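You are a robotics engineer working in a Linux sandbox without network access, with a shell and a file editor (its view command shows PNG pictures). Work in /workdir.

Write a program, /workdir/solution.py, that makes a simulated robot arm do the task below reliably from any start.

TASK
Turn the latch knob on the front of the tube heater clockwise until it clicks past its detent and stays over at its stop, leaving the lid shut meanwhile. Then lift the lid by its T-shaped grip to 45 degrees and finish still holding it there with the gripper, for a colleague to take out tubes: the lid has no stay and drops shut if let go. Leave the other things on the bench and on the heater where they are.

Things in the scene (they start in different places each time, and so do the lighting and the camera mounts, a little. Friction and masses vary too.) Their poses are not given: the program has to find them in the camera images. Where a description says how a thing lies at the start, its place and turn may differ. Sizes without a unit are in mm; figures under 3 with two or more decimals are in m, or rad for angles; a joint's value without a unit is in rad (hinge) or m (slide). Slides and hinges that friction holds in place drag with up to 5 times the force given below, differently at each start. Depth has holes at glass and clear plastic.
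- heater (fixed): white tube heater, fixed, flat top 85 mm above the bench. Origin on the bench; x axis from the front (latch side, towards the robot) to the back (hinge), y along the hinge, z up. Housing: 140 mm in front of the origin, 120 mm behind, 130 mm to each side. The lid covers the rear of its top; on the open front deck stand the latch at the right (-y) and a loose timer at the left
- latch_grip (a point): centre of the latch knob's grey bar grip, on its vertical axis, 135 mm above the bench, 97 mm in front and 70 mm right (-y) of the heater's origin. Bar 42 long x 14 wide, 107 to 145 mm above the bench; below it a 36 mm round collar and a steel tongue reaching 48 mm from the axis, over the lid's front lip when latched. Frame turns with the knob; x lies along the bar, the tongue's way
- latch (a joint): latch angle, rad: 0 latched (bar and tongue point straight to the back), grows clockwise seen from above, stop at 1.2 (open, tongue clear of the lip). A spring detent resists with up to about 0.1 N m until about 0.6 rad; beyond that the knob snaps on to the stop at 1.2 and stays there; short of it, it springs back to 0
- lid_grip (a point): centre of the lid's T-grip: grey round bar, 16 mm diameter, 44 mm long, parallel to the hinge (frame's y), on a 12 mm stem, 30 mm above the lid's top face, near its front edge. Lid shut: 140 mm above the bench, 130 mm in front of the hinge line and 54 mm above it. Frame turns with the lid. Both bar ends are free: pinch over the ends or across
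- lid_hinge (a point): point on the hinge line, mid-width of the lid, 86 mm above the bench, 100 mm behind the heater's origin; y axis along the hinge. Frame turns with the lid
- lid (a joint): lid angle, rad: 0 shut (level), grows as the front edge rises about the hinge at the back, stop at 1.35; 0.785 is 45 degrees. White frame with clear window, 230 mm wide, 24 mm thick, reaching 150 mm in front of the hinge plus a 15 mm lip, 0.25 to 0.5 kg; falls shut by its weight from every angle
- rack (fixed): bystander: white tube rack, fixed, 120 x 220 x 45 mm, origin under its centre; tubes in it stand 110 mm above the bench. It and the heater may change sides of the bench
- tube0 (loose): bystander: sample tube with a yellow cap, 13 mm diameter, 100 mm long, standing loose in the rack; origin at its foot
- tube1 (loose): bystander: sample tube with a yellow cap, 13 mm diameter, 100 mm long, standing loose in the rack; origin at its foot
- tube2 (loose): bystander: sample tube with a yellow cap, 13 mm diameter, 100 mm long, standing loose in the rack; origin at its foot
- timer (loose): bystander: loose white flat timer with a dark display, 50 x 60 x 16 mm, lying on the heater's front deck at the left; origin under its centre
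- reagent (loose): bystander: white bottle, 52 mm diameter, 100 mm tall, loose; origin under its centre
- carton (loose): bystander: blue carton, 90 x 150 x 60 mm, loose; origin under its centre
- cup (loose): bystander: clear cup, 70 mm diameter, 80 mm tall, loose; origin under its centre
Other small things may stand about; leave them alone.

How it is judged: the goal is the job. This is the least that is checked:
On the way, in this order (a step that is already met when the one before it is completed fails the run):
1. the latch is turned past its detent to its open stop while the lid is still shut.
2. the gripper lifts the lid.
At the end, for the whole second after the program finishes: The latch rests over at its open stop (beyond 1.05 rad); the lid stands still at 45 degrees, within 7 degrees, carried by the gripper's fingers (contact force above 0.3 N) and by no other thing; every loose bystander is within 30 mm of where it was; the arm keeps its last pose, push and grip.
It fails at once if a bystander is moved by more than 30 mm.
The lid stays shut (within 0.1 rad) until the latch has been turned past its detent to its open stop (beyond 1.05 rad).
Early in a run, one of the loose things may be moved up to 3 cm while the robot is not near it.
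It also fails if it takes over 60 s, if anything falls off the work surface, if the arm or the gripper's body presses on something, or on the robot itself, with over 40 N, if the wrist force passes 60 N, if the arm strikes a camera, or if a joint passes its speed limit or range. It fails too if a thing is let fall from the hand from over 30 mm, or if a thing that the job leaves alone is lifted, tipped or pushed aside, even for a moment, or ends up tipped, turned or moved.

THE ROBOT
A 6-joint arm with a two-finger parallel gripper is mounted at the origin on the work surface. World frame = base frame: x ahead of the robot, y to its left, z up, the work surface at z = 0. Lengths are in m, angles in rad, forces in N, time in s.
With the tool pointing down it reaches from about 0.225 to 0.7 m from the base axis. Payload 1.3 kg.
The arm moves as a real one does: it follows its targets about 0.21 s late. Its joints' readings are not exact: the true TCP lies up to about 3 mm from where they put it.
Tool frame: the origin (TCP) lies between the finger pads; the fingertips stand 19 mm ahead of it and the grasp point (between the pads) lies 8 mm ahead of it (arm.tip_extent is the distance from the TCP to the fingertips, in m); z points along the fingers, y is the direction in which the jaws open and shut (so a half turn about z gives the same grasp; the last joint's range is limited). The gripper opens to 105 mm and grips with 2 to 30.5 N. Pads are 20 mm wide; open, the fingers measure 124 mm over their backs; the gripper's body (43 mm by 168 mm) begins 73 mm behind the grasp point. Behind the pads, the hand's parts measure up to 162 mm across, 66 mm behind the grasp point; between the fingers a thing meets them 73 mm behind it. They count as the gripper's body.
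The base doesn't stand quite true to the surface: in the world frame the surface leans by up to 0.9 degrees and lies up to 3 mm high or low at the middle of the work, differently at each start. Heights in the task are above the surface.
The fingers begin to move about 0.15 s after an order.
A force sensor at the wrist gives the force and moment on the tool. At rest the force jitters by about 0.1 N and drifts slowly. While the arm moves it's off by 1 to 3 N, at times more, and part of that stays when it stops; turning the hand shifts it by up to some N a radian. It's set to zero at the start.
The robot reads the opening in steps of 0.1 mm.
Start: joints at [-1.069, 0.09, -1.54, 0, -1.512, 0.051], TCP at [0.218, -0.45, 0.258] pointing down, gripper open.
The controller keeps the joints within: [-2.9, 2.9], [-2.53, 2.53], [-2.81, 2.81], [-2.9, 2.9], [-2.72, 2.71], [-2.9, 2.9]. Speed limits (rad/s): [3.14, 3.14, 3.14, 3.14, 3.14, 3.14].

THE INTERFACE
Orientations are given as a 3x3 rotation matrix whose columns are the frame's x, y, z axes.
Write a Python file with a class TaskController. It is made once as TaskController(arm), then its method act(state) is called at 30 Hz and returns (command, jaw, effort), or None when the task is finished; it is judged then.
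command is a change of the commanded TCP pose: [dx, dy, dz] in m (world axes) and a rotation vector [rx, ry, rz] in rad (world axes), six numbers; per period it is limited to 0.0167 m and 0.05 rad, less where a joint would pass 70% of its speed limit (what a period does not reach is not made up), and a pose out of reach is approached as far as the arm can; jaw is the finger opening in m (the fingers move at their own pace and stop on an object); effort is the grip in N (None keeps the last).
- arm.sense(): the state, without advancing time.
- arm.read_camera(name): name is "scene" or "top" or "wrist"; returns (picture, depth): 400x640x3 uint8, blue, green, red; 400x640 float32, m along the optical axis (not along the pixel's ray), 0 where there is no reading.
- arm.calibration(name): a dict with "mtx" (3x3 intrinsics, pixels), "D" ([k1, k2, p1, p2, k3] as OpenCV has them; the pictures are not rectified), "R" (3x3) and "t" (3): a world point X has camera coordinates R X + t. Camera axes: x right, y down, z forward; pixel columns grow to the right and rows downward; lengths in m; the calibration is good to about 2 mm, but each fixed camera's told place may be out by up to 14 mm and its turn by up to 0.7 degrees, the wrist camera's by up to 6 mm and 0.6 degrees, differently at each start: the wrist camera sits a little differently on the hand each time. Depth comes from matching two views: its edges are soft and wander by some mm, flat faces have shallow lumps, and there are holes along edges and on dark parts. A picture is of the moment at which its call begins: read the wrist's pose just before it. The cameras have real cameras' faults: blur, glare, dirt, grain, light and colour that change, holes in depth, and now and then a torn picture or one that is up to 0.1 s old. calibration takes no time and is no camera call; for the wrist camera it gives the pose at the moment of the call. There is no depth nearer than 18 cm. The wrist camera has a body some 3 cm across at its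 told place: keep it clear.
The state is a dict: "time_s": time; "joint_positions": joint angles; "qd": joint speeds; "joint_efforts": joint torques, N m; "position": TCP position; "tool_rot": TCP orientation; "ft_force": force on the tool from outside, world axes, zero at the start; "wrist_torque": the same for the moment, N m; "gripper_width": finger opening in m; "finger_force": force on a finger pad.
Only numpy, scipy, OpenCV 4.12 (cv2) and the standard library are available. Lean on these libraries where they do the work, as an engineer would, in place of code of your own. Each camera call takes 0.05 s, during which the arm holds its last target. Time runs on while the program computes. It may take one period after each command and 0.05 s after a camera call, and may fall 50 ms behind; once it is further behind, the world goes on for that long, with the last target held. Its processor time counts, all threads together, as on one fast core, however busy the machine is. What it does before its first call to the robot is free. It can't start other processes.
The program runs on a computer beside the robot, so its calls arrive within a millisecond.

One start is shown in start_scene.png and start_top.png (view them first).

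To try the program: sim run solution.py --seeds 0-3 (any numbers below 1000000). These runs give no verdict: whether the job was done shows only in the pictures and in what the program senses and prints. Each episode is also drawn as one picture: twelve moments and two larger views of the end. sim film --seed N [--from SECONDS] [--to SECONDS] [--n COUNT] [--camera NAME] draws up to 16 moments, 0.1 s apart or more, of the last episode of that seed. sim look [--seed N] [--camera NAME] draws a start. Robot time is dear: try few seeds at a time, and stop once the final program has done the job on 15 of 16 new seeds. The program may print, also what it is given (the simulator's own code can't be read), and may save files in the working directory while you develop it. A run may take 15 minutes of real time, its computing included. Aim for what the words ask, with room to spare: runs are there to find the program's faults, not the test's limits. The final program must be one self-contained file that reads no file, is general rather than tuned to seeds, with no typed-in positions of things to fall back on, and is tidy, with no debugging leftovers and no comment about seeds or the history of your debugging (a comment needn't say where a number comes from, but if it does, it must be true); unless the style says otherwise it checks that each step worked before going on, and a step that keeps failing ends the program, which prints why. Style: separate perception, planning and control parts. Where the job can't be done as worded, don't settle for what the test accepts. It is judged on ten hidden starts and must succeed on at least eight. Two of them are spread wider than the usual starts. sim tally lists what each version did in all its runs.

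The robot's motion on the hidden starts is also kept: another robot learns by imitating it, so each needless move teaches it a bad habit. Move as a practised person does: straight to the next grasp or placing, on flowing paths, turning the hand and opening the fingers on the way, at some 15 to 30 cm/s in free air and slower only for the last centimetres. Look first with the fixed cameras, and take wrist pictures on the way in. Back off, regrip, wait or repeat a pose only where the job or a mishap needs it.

View /workdir/start_scene.png

View /workdir/start_top.png

```bash
cd /workdir; ls -la; sim --help; sim run --help; sim look --help; sim film --help; nproc; python3 -c "import cv2,scipy,numpy;print(cv2.__version__,scipy.__version__,numpy.__version__)"
```

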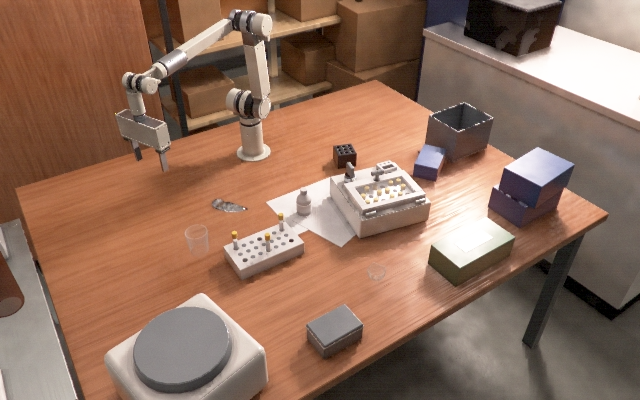

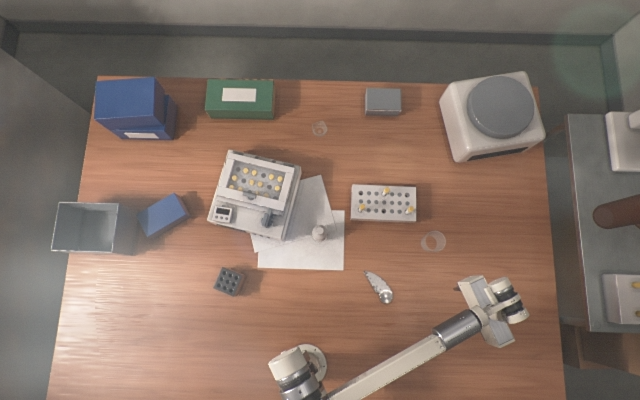

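```text
total 708
drwxr-xr-x  3 agent agent   4096 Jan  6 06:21 .
drwxr-xr-x 23 root  root    4096 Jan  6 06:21 ..
drwxr-xr-x  2 agent agent   4096 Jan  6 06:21 pics
-rw-r--r--  1 agent agent 394803 Jan  1  1970 start_scene.png
-rw-r--r--  1 agent agent 315246 Jan  1  1970 start_top.png
usage: sim [-h] {run,look,film,tally} ...

positional arguments:
  {run,look,film,tally}

options:
  -h, --help            show this help message and exit
usage: sim run [-h] [--seeds SEEDS] [--film] program

positional arguments:
  program

options:
  -h, --help     show this help message and exit
  --seeds SEEDS
  --film
usage: sim look [-h] [--seed SEED] [--camera CAMERA]

options:
  -h, --help       show this help message and exit
  --seed SEED
  --camera CAMERA
usage: sim film [-h] [--seed SEED] [--from START] [--to STOP] [--n N]
                [--camera CAMERA]

options:
  -h, --help       show this help message and exit
  --seed SEED
  --from START
  --to STOP
  --n N
  --camera CAMERA
4
4.12.0 1.16.1 2.3.5
```

```bash
cd /workdir; mkdir -p dev data; cat > dev/cap.py <<'E'
import numpy as np, pickle, time, os
class TaskController:
    def __init__(s, arm):
        s.arm=arm
    def act(s, st):
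        d={'st':st,'tip':s.arm.tip_extent}
        for n in ('top','scene','wrist'):
            d[n]=[s.arm.read_camera(n) for _ in range(2)]; d[n+'_cal']=s.arm.calibration(n)
        k=len(os.listdir('/workdir/data'))
        pickle.dump(d,open('/workdir/data/s%d_%d.pkl'%(k,os.getpid()),'wb'))
        print(k,st,[a for a in dir(s.arm) if a[0]!='_'])
        for n in ('top','scene','wrist'): print(n,d[n+'_cal'])
        return None
E
time sim run dev/cap.py --seeds 0-1; ls data pics
```

```text
seed 0: ran (1.6 s)
  peaks (forces smoothed over 0.04 s; joint_speed as a share of its limit): {'wrist_N': 0.02, 'joint_speed': 0.0}
  printed:
    1 {'time_s': 0.0, 'joint_positions': array([-1.06950193e+00,  9.09391076e-02, -1.54187348e+00,  1.20326339e-04,
           -1.51149980e+00,  5.04865036e-02]), 'qd': array([ 5.03561200e-04, -5.89561807e-04, -7.02560457e-04, -8.80957723e-05,
           -1.43713760e-03,  5.86388537e-05]), 'joint_efforts': array([-1.64753608e-02, -9.07493203e+00,  8.25726715e+00, -3.70098420e-01,
           -5.53199417e-03,  1.22768395e-02]), 'position': array([ 0.21758   , -0.44948991,  0.25620726]), 'tool_rot': array([[ 4.35684652e-01, -9.00098572e-01, -1.20165728e-03],
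           [-9.00095258e-01, -4.35686309e-01,  2.44281489e-03],
           [-2.72231982e-03,  1.73090609e-05, -9.99996294e-01]]), 'ft_force': array([0., 0., 0.]), 'wrist_torque': array([-3.73022421e-05, -5.24854464e-04,  3.17489924e-04]), 'finger_force': 0.0, 'gripper_width': 0.10506599999999999} ['PlanningError', 'calibration', 'read_camera', 'sense', 'tip_extent']
    top {'mtx': array([[393.61,   0.  , 317.26],
           [  0.  , 393.09, 201.02],
           [  0.  ,   0.  ,   1.  ]]), 'D': array([-0.04968,  0.05976, -0.0006 ,  0.00123, -0.02101]), 'R': array([[-0.02854825, -0.99953029, -0.01114475],
           [-0.97696247,  0.03025917, -0.21125511],
           [ 0.21149311,  0.00485704, -0.97736742]]), 't': array([-0.02877721,  0.54103999,  1.29600246])}
    scene {'mtx': array([[513.88888889,   0.        , 319.5       ],
           [  0.        , 513.88888889, 199.5       ],
           [  0.        ,   0.        ,   1.        ]]), 'D': array([0., 0., 0., 0., 0.]), 'R': array([[ 0.56680646,  0.82376585,  0.01184328],
           [ 0.51817256, -0.34528797, -0.78247902],
           [-0.64049015,  0.44965103, -0.62256431]]), 't': array([-0.27129216, -0.17982669,  2.10016848])}
    wrist {'mtx': array([[494.19,   0.  , 316.42],
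           [  0.  , 494.19, 177.2 ],
           [  0.  ,   0.  ,   1.  ]]), 'D': array([0., 0., 0., 0., 0.]), 'R': array([[-8.99650262e-01, -4.36610645e-01, -7.41546881e-04],
           [-4.15706003e-01,  8.56053853e-01,  3.07181249e-01],
           [-1.33483799e-01,  2.76663957e-01, -9.51650740e-01]]), 't': array([-0.02075391,  0.43540902,  0.54157539])}
seed 1: ran (1.6 s)
  peaks (forces smoothed over 0.04 s; joint_speed as a share of its limit): {'wrist_N': 0.01, 'joint_speed': 0.0}
  printed:
    0 {'time_s': 0.0, 'joint_positions': array([-1.06950674e+00,  9.09434781e-02, -1.53981637e+00,  1.07271394e-04,
           -1.51149841e+00,  5.05032368e-02]), 'qd': array([-3.35131947e-04,  1.91131375e-04, -1.76385541e-05,  2.10256845e-04,
            5.83536225e-04,  1.38448819e-03]), 'joint_efforts': array([  0.1332037 , -11.66616456,  10.19698394,  -0.34544012,
             0.02818474,   0.02854358]), 'position': array([ 0.21786578, -0.45002362,  0.25717072]), 'tool_rot': array([[ 4.35667634e-01, -9.00107583e-01, -2.25955935e-04],
           [-9.00107362e-01, -4.35667686e-01,  6.35175574e-04],
           [-6.70168050e-04, -7.33408391e-05, -9.99999773e-01]]), 'ft_force': array([0., 0., 0.]), 'wrist_torque': array([0.00608336, 0.00405534, 0.00229228]), 'finger_force': 0.0, 'gripper_width': 0.10506599999999999} ['PlanningError', 'calibration', 'read_camera', 'sense', 'tip_extent']
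    top {'mtx': array([[393.61,   0.  , 317.26],
           [  0.  , 393.09, 201.02],
           [  0.  ,   0.  ,   1.  ]]), 'D': array([-0.04968,  0.05976, -0.0006 ,  0.00123, -0.02101]), 'R': array([[-0.03711577, -0.99921869, -0.01358058],
           [-0.97763911,  0.03912239, -0.20661849],
           [ 0.20698837,  0.0056081 , -0.97832733]]), 't': array([0.00284316, 0.52723353, 1.31565268])}
    scene {'mtx': array([[513.88888889,   0.        , 319.5       ],
           [  0.        , 513.88888889, 199.5       ],
           [  0.        ,   0.        ,   1.        ]]), 'D': array([0., 0., 0., 0., 0.]), 'R': array([[ 0.57439123,  0.8185737 ,  0.00343533],
           [ 0.49815891, -0.34622068, -0.79496474],
           [-0.64954785,  0.45833212, -0.60664591]]), 't': array([-0.28197133, -0.19077184,  2.08599821])}
    wrist {'mtx': array([[494.19,   0.  , 316.42],
           [  0.  , 494.19, 177.2 ],
           [  0.  ,   0.  ,   1.  ]]), 'D': array([0., 0., 0., 0., 0.]), 'R': array([[-8.99653863e-01, -4.36603043e-01, -8.41901566e-04],
           [-4.16014432e-01,  8.56641098e-01,  3.05119683e-01],
           [-1.32494975e-01,  2.74852345e-01, -9.52313641e-01]]), 't': array([-0.02069857,  0.4365627 ,  0.54188215])}
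2 run
data:
s0_892.pkl
s1_891.pkl

pics:

real	0m15.821s
user	0m0.062s
sys	0m0.034s
```

```bash
cd /workdir; sed -i "s/^        print(k,st.*//; s/^        for n in ('top','scene','wrist'): print.*/        print(k,os.getpid())/" dev/cap.py; sim run dev/cap.py --seeds 2-9 | grep -A3 seed | tr '\n' ' '; ls data; cat > dev/v.py <<'E'
import pickle,glob,cv2,numpy as np
fs=sorted(glob.glob('data/s*.pkl'))
ims=[pickle.load(open(f,'rb'))['top'][0][0] for f in fs]
cv2.imwrite('pics/tops.png',np.vstack([np.hstack(ims[i:i+3]) for i in (0,3,6)]))
d=pickle.load(open(fs[0],'rb'))
st=d['st'];c=d['wrist_cal'];print(d['tip'])
print(st['tool_rot'].T@c['R'].T, st['tool_rot'].T@(-c['R'].T@c['t']-st['position']))
out=[]
for n in ('top','scene','wrist'):
    im,z=d[n][0];c=d[n+'_cal']
    v,u=np.mgrid[:400,:640]
    p=cv2.undistortPoints(np.stack([u,v],-1).reshape(-1,1,2).astype(np.float32),c['mtx'],c['D']).reshape(400,640,2)
    P=(np.dstack([p*z[...,None],z])-c['t'])@c['R']
    h=cv2.applyColorMap(np.clip((P[...,2]+.02)/.18*255,0,255).astype(np.uint8),cv2.COLORMAP_TURBO);h[z==0]=0
    out.append(np.hstack([im,h])); print(n,-c['R'].T@c['t'])
cv2.imwrite('pics/d.png',np.vstack(out))
E
python3 dev/v.py
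```

View /workdir/pics/tops.png

View /workdir/pics/d.png

```text
seed 2: ran (1.6 s)   peaks (forces smoothed over 0.04 s; joint_speed as a share of its limit): {'wrist_N': 0.02, 'joint_speed': 0.0}   printed:     5 1534 seed 3: ran (1.6 s)   peaks (forces smoothed over 0.04 s; joint_speed as a share of its limit): {'wrist_N': 0.03, 'joint_speed': 0.0}   printed:     2 1535 seed 4: ran (1.6 s)   peaks (forces smoothed over 0.04 s; joint_speed as a share of its limit): {'wrist_N': 0.03, 'joint_speed': 0.0}   printed:     3 1539 seed 5: ran (1.6 s)   peaks (forces smoothed over 0.04 s; joint_speed as a share of its limit): {'wrist_N': 0.02, 'joint_speed': 0.0}   printed:     4 1541 seed 6: ran (1.6 s)   peaks (forces smoothed over 0.04 s; joint_speed as a share of its limit): {'wrist_N': 0.02, 'joint_speed': 0.0}   printed:     7 2776 seed 7: ran (1.6 s)   peaks (forces smoothed over 0.04 s; joint_speed as a share of its limit): {'wrist_N': 0.03, 'joint_speed': 0.0}   printed:     8 2779 seed 8: ran (1.6 s)   peaks (forces smoothed over 0.04 s; joint_speed as a share of its limit): {'wrist_N': 0.02, 'joint_speed': 0.0}   printed:     6 2781 seed 9: ran (1.6 s)   peaks (forces smoothed over 0.04 s; joint_speed as a share of its limit): {'wrist_N': 0.01, 'joint_speed': 0.0}   printed:     9 2785 s0_892.pkl
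s1_891.pkl
s2_1535.pkl
s3_1539.pkl
s4_1541.pkl
s5_1534.pkl
s6_2781.pkl
s7_2776.pkl
s8_2779.pkl
s9_2785.pkl
0.019
[[ 1.04010801e-03 -9.52517464e-01 -3.04482181e-01]
 [ 9.99999164e-01  1.22452242e-03 -4.14710148e-04]
 [ 7.67863915e-04 -3.04481495e-01  9.52517942e-01]] [ 0.08103429  0.02044945 -0.12570558]
top [ 0.24322485 -0.02516401  1.39611379]
scene [ 1.6119522  -0.79131482  1.11477406]
wrist [ 0.23479149 -0.53195219  0.38282047]
```

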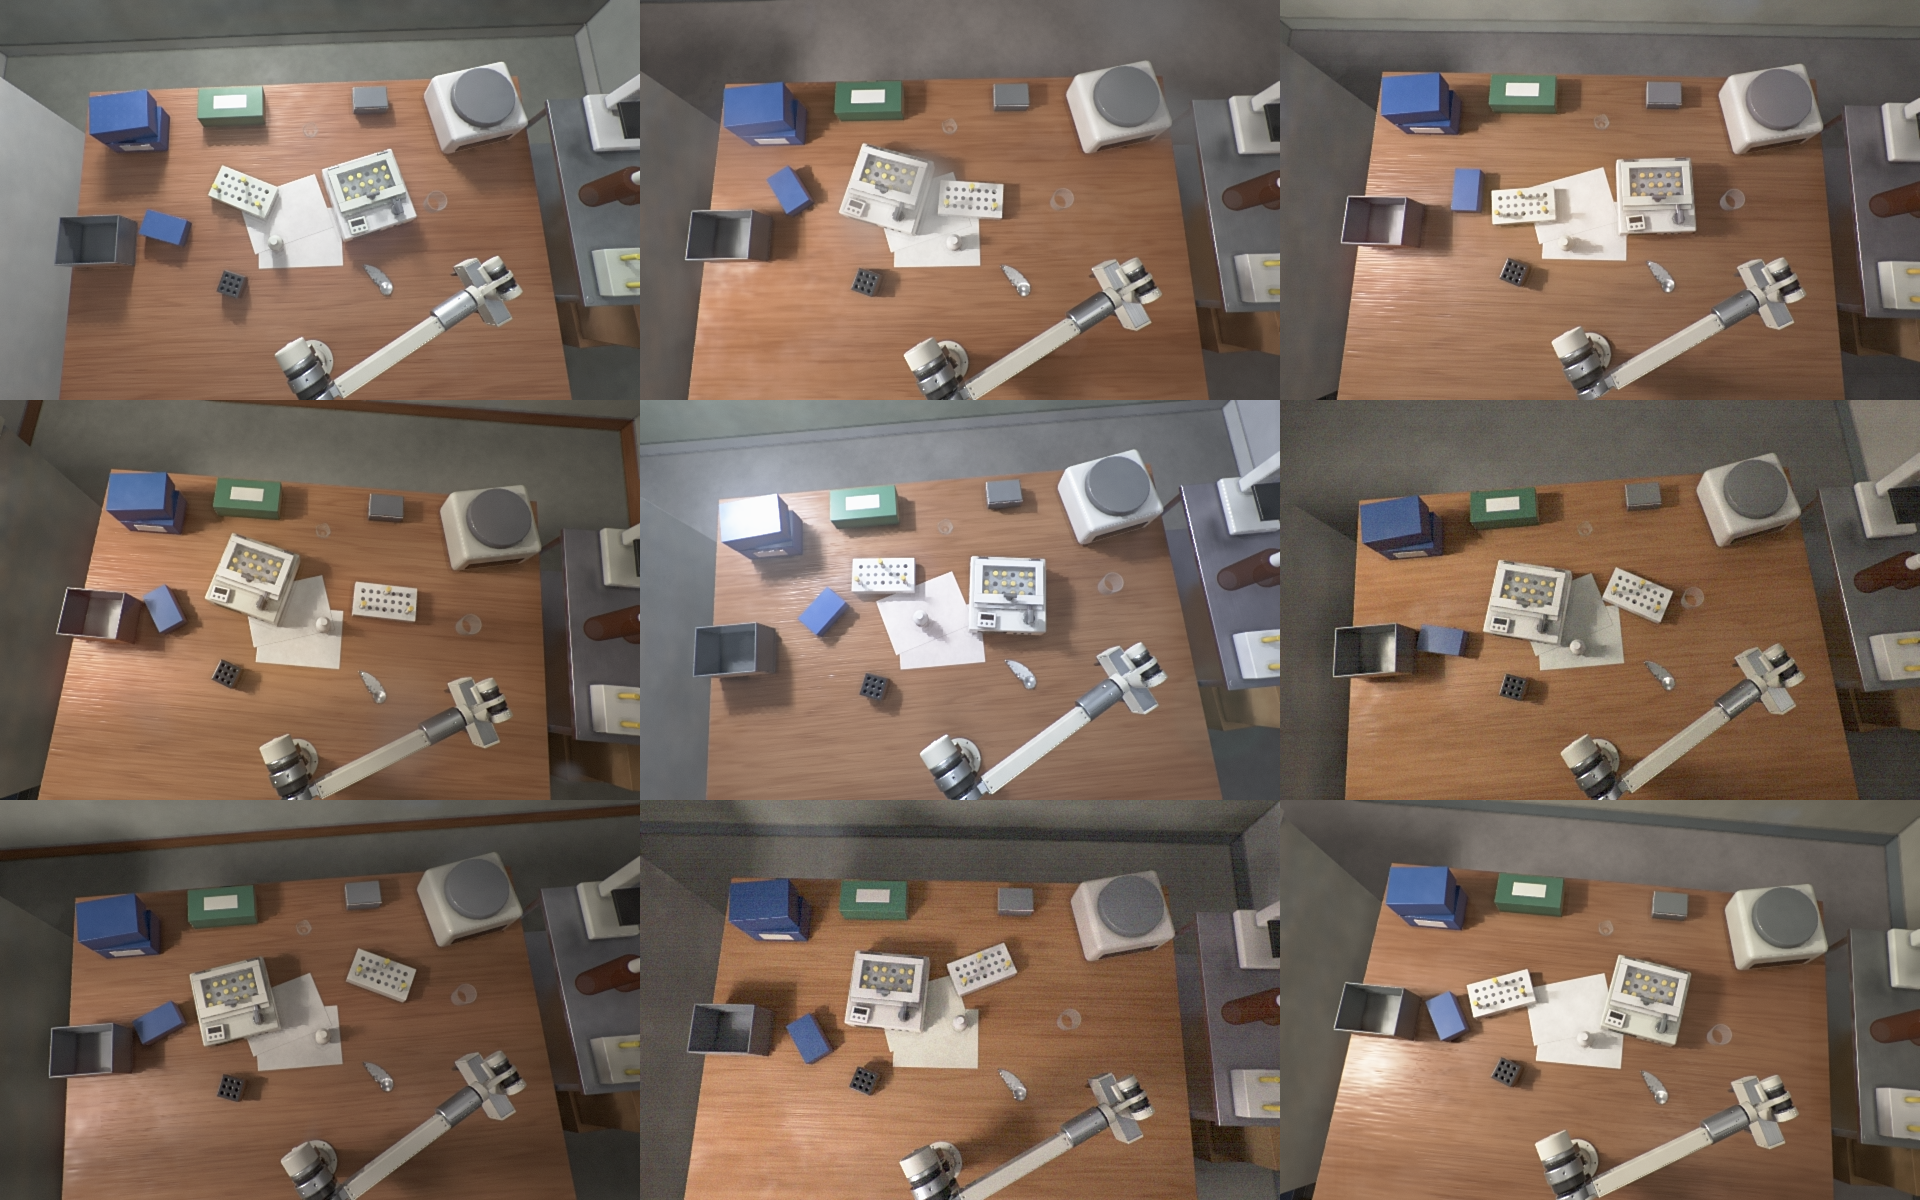

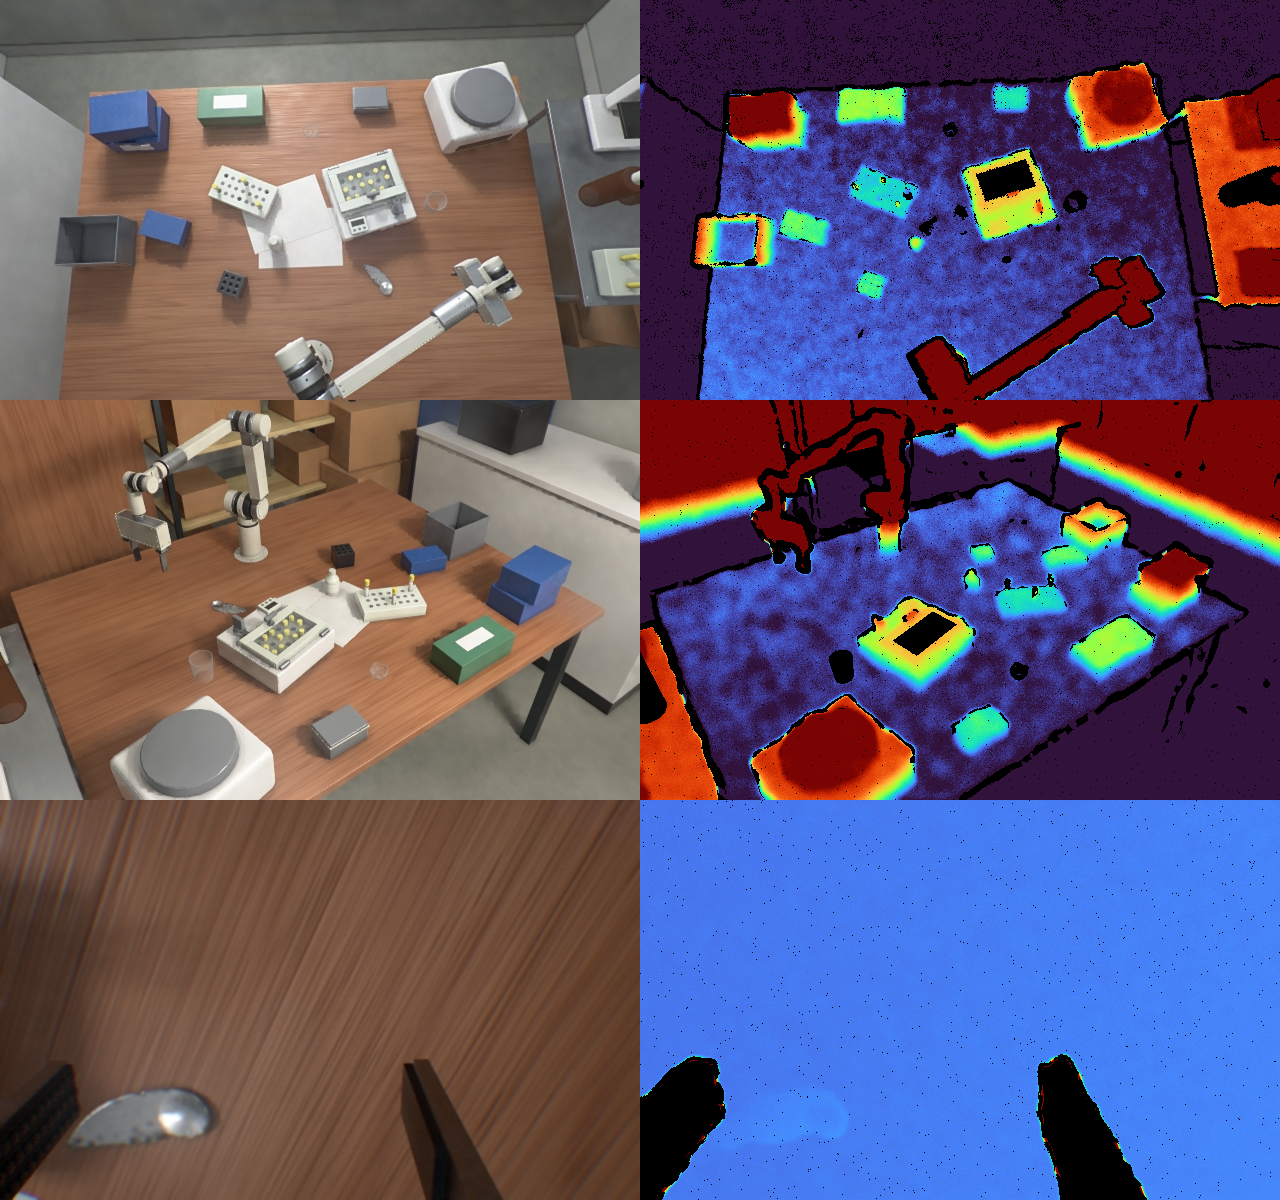

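```bash
cd /workdir; cat > dev/coarse.py <<'E'
import numpy as np, cv2
from scipy.spatial.transform import Rotation
def cloud(depth, cal, step):
    v,u=np.mgrid[0:depth.shape[0]:step,0:depth.shape[1]:step]
    z=depth[::step,::step]; ok=z>0
    px=np.stack([u[ok],v[ok]],-1).astype(np.float32)[:,None]
    r=cv2.undistortPoints(px,cal['mtx'],cal['D'])[:,0]
    return (np.c_[r*z[ok,None],z[ok]]-cal['t'])@cal['R']
def plane(P):
    P=P[(P[:,0]>0.05)&(P[:,0]<0.85)&(abs(P[:,1])<0.6)&(abs(P[:,2])<0.05)][::7]
    A=np.c_[P[:,:2],np.ones(len(P))]; c=np.array([0,0,np.median(P[:,2])])
    for t in (.02,.012,.008,.006):
        k=abs(A@c-P[:,2])<t; c=np.linalg.lstsq(A[k],P[k,2],rcond=None)[0]
    return c
def model(x,y):
    h=np.zeros_like(x)
    h[(x>-.14)&(x<.12)&(abs(y)<.13)]=.085
    h[(x>-.05)&(x<.1)&(abs(y)<.115)]=.11
    h[(abs(x+.097)<.021)&(abs(y+.07)<.007)]=.135
    return h
def find(depth,cal):
    P=cloud(depth,cal,1); c=plane(P); h=P[:,2]-P[:,:2]@c[:2]-c[2]
    g=.006; lo=np.array([0,-.8]); n=(175,267)
    ij=((P[:,:2]-lo)/g).astype(int); k=(ij>=0).all(1)&(ij<n).all(1)&(h>-.03)
    idx=ij[k,0]*n[1]+ij[k,1]; cnt=np.bincount(idx,minlength=n[0]*n[1])
    H=(np.bincount(idx,h[k],n[0]*n[1])/np.maximum(cnt,1)).reshape(n); seen=cnt.reshape(n)>0
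    lv=[0,.085,.11]
    L=[(seen*(np.exp(-.5*((H-l)/.012)**2)-.3)).astype(np.float32) for l in lv]
    m=36; a,b=np.mgrid[-m:m+1,-m:m+1]*g; best=(-1e9,)
    for yaw in np.radians(np.arange(-80,81,4)):
        x=np.cos(yaw)*a+np.sin(yaw)*b; y=-np.sin(yaw)*a+np.cos(yaw)*b
        M=model(x,y); z=(abs(x+.01)<.155)&(abs(y)<.155)
        S=sum(cv2.matchTemplate(l,((M==v)&z).astype(np.float32),cv2.TM_CCORR) for l,v in zip(L,lv))/z.sum()
        i,j=np.unravel_index(S.argmax(),S.shape)
        if S[i,j]>best[0]: best=(S[i,j],*(lo+(np.array([i,j])+m+.5)*g),yaw)
    return best,c
if __name__=='__main__':
    import pickle,glob,time
    for f in sorted(glob.glob('data/s*.pkl')):
        d=pickle.load(open(f,'rb')); t=time.process_time()
        b,c=find(d['top'][0][1],d['top_cal']); print(np.round(b,3),np.round(c,4),round(time.process_time()-t,2), np.hypot(b[1],b[2]).round(3))
E
python3 dev/coarse.py
```

```text
[ 0.303  0.555 -0.191  0.279] [-0.0164  0.0104 -0.0028] 0.76 0.587
[ 0.314  0.603  0.193 -0.279] [-0.0021  0.0109  0.0028] 0.67 0.633
[ 0.302  0.549 -0.221  0.07 ] [ 0.0122 -0.0035 -0.0085] 0.76 0.592
[ 0.295  0.609  0.205 -0.279] [-0.0131 -0.0019 -0.0016] 0.72 0.643
[ 0.314  0.537 -0.215 -0.14 ] [-0.0015  0.0133 -0.0076] 0.76 0.578
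[ 0.3    0.573  0.199 -0.209] [0.007  0.0128 0.0001] 0.68 0.607
[0.307 0.567 0.229 0.14 ] [-0.0057 -0.0028  0.0066] 0.75 0.611
[ 0.309  0.579  0.193 -0.07 ] [-0.0083 -0.0057  0.0051] 0.7 0.61
[ 0.306  0.567 -0.185 -0.14 ] [ 0.0158  0.0112 -0.0102] 0.72 0.596
[ 0.294  0.609 -0.179  0.14 ] [-0.008  -0.0068 -0.0022] 0.77 0.635
```

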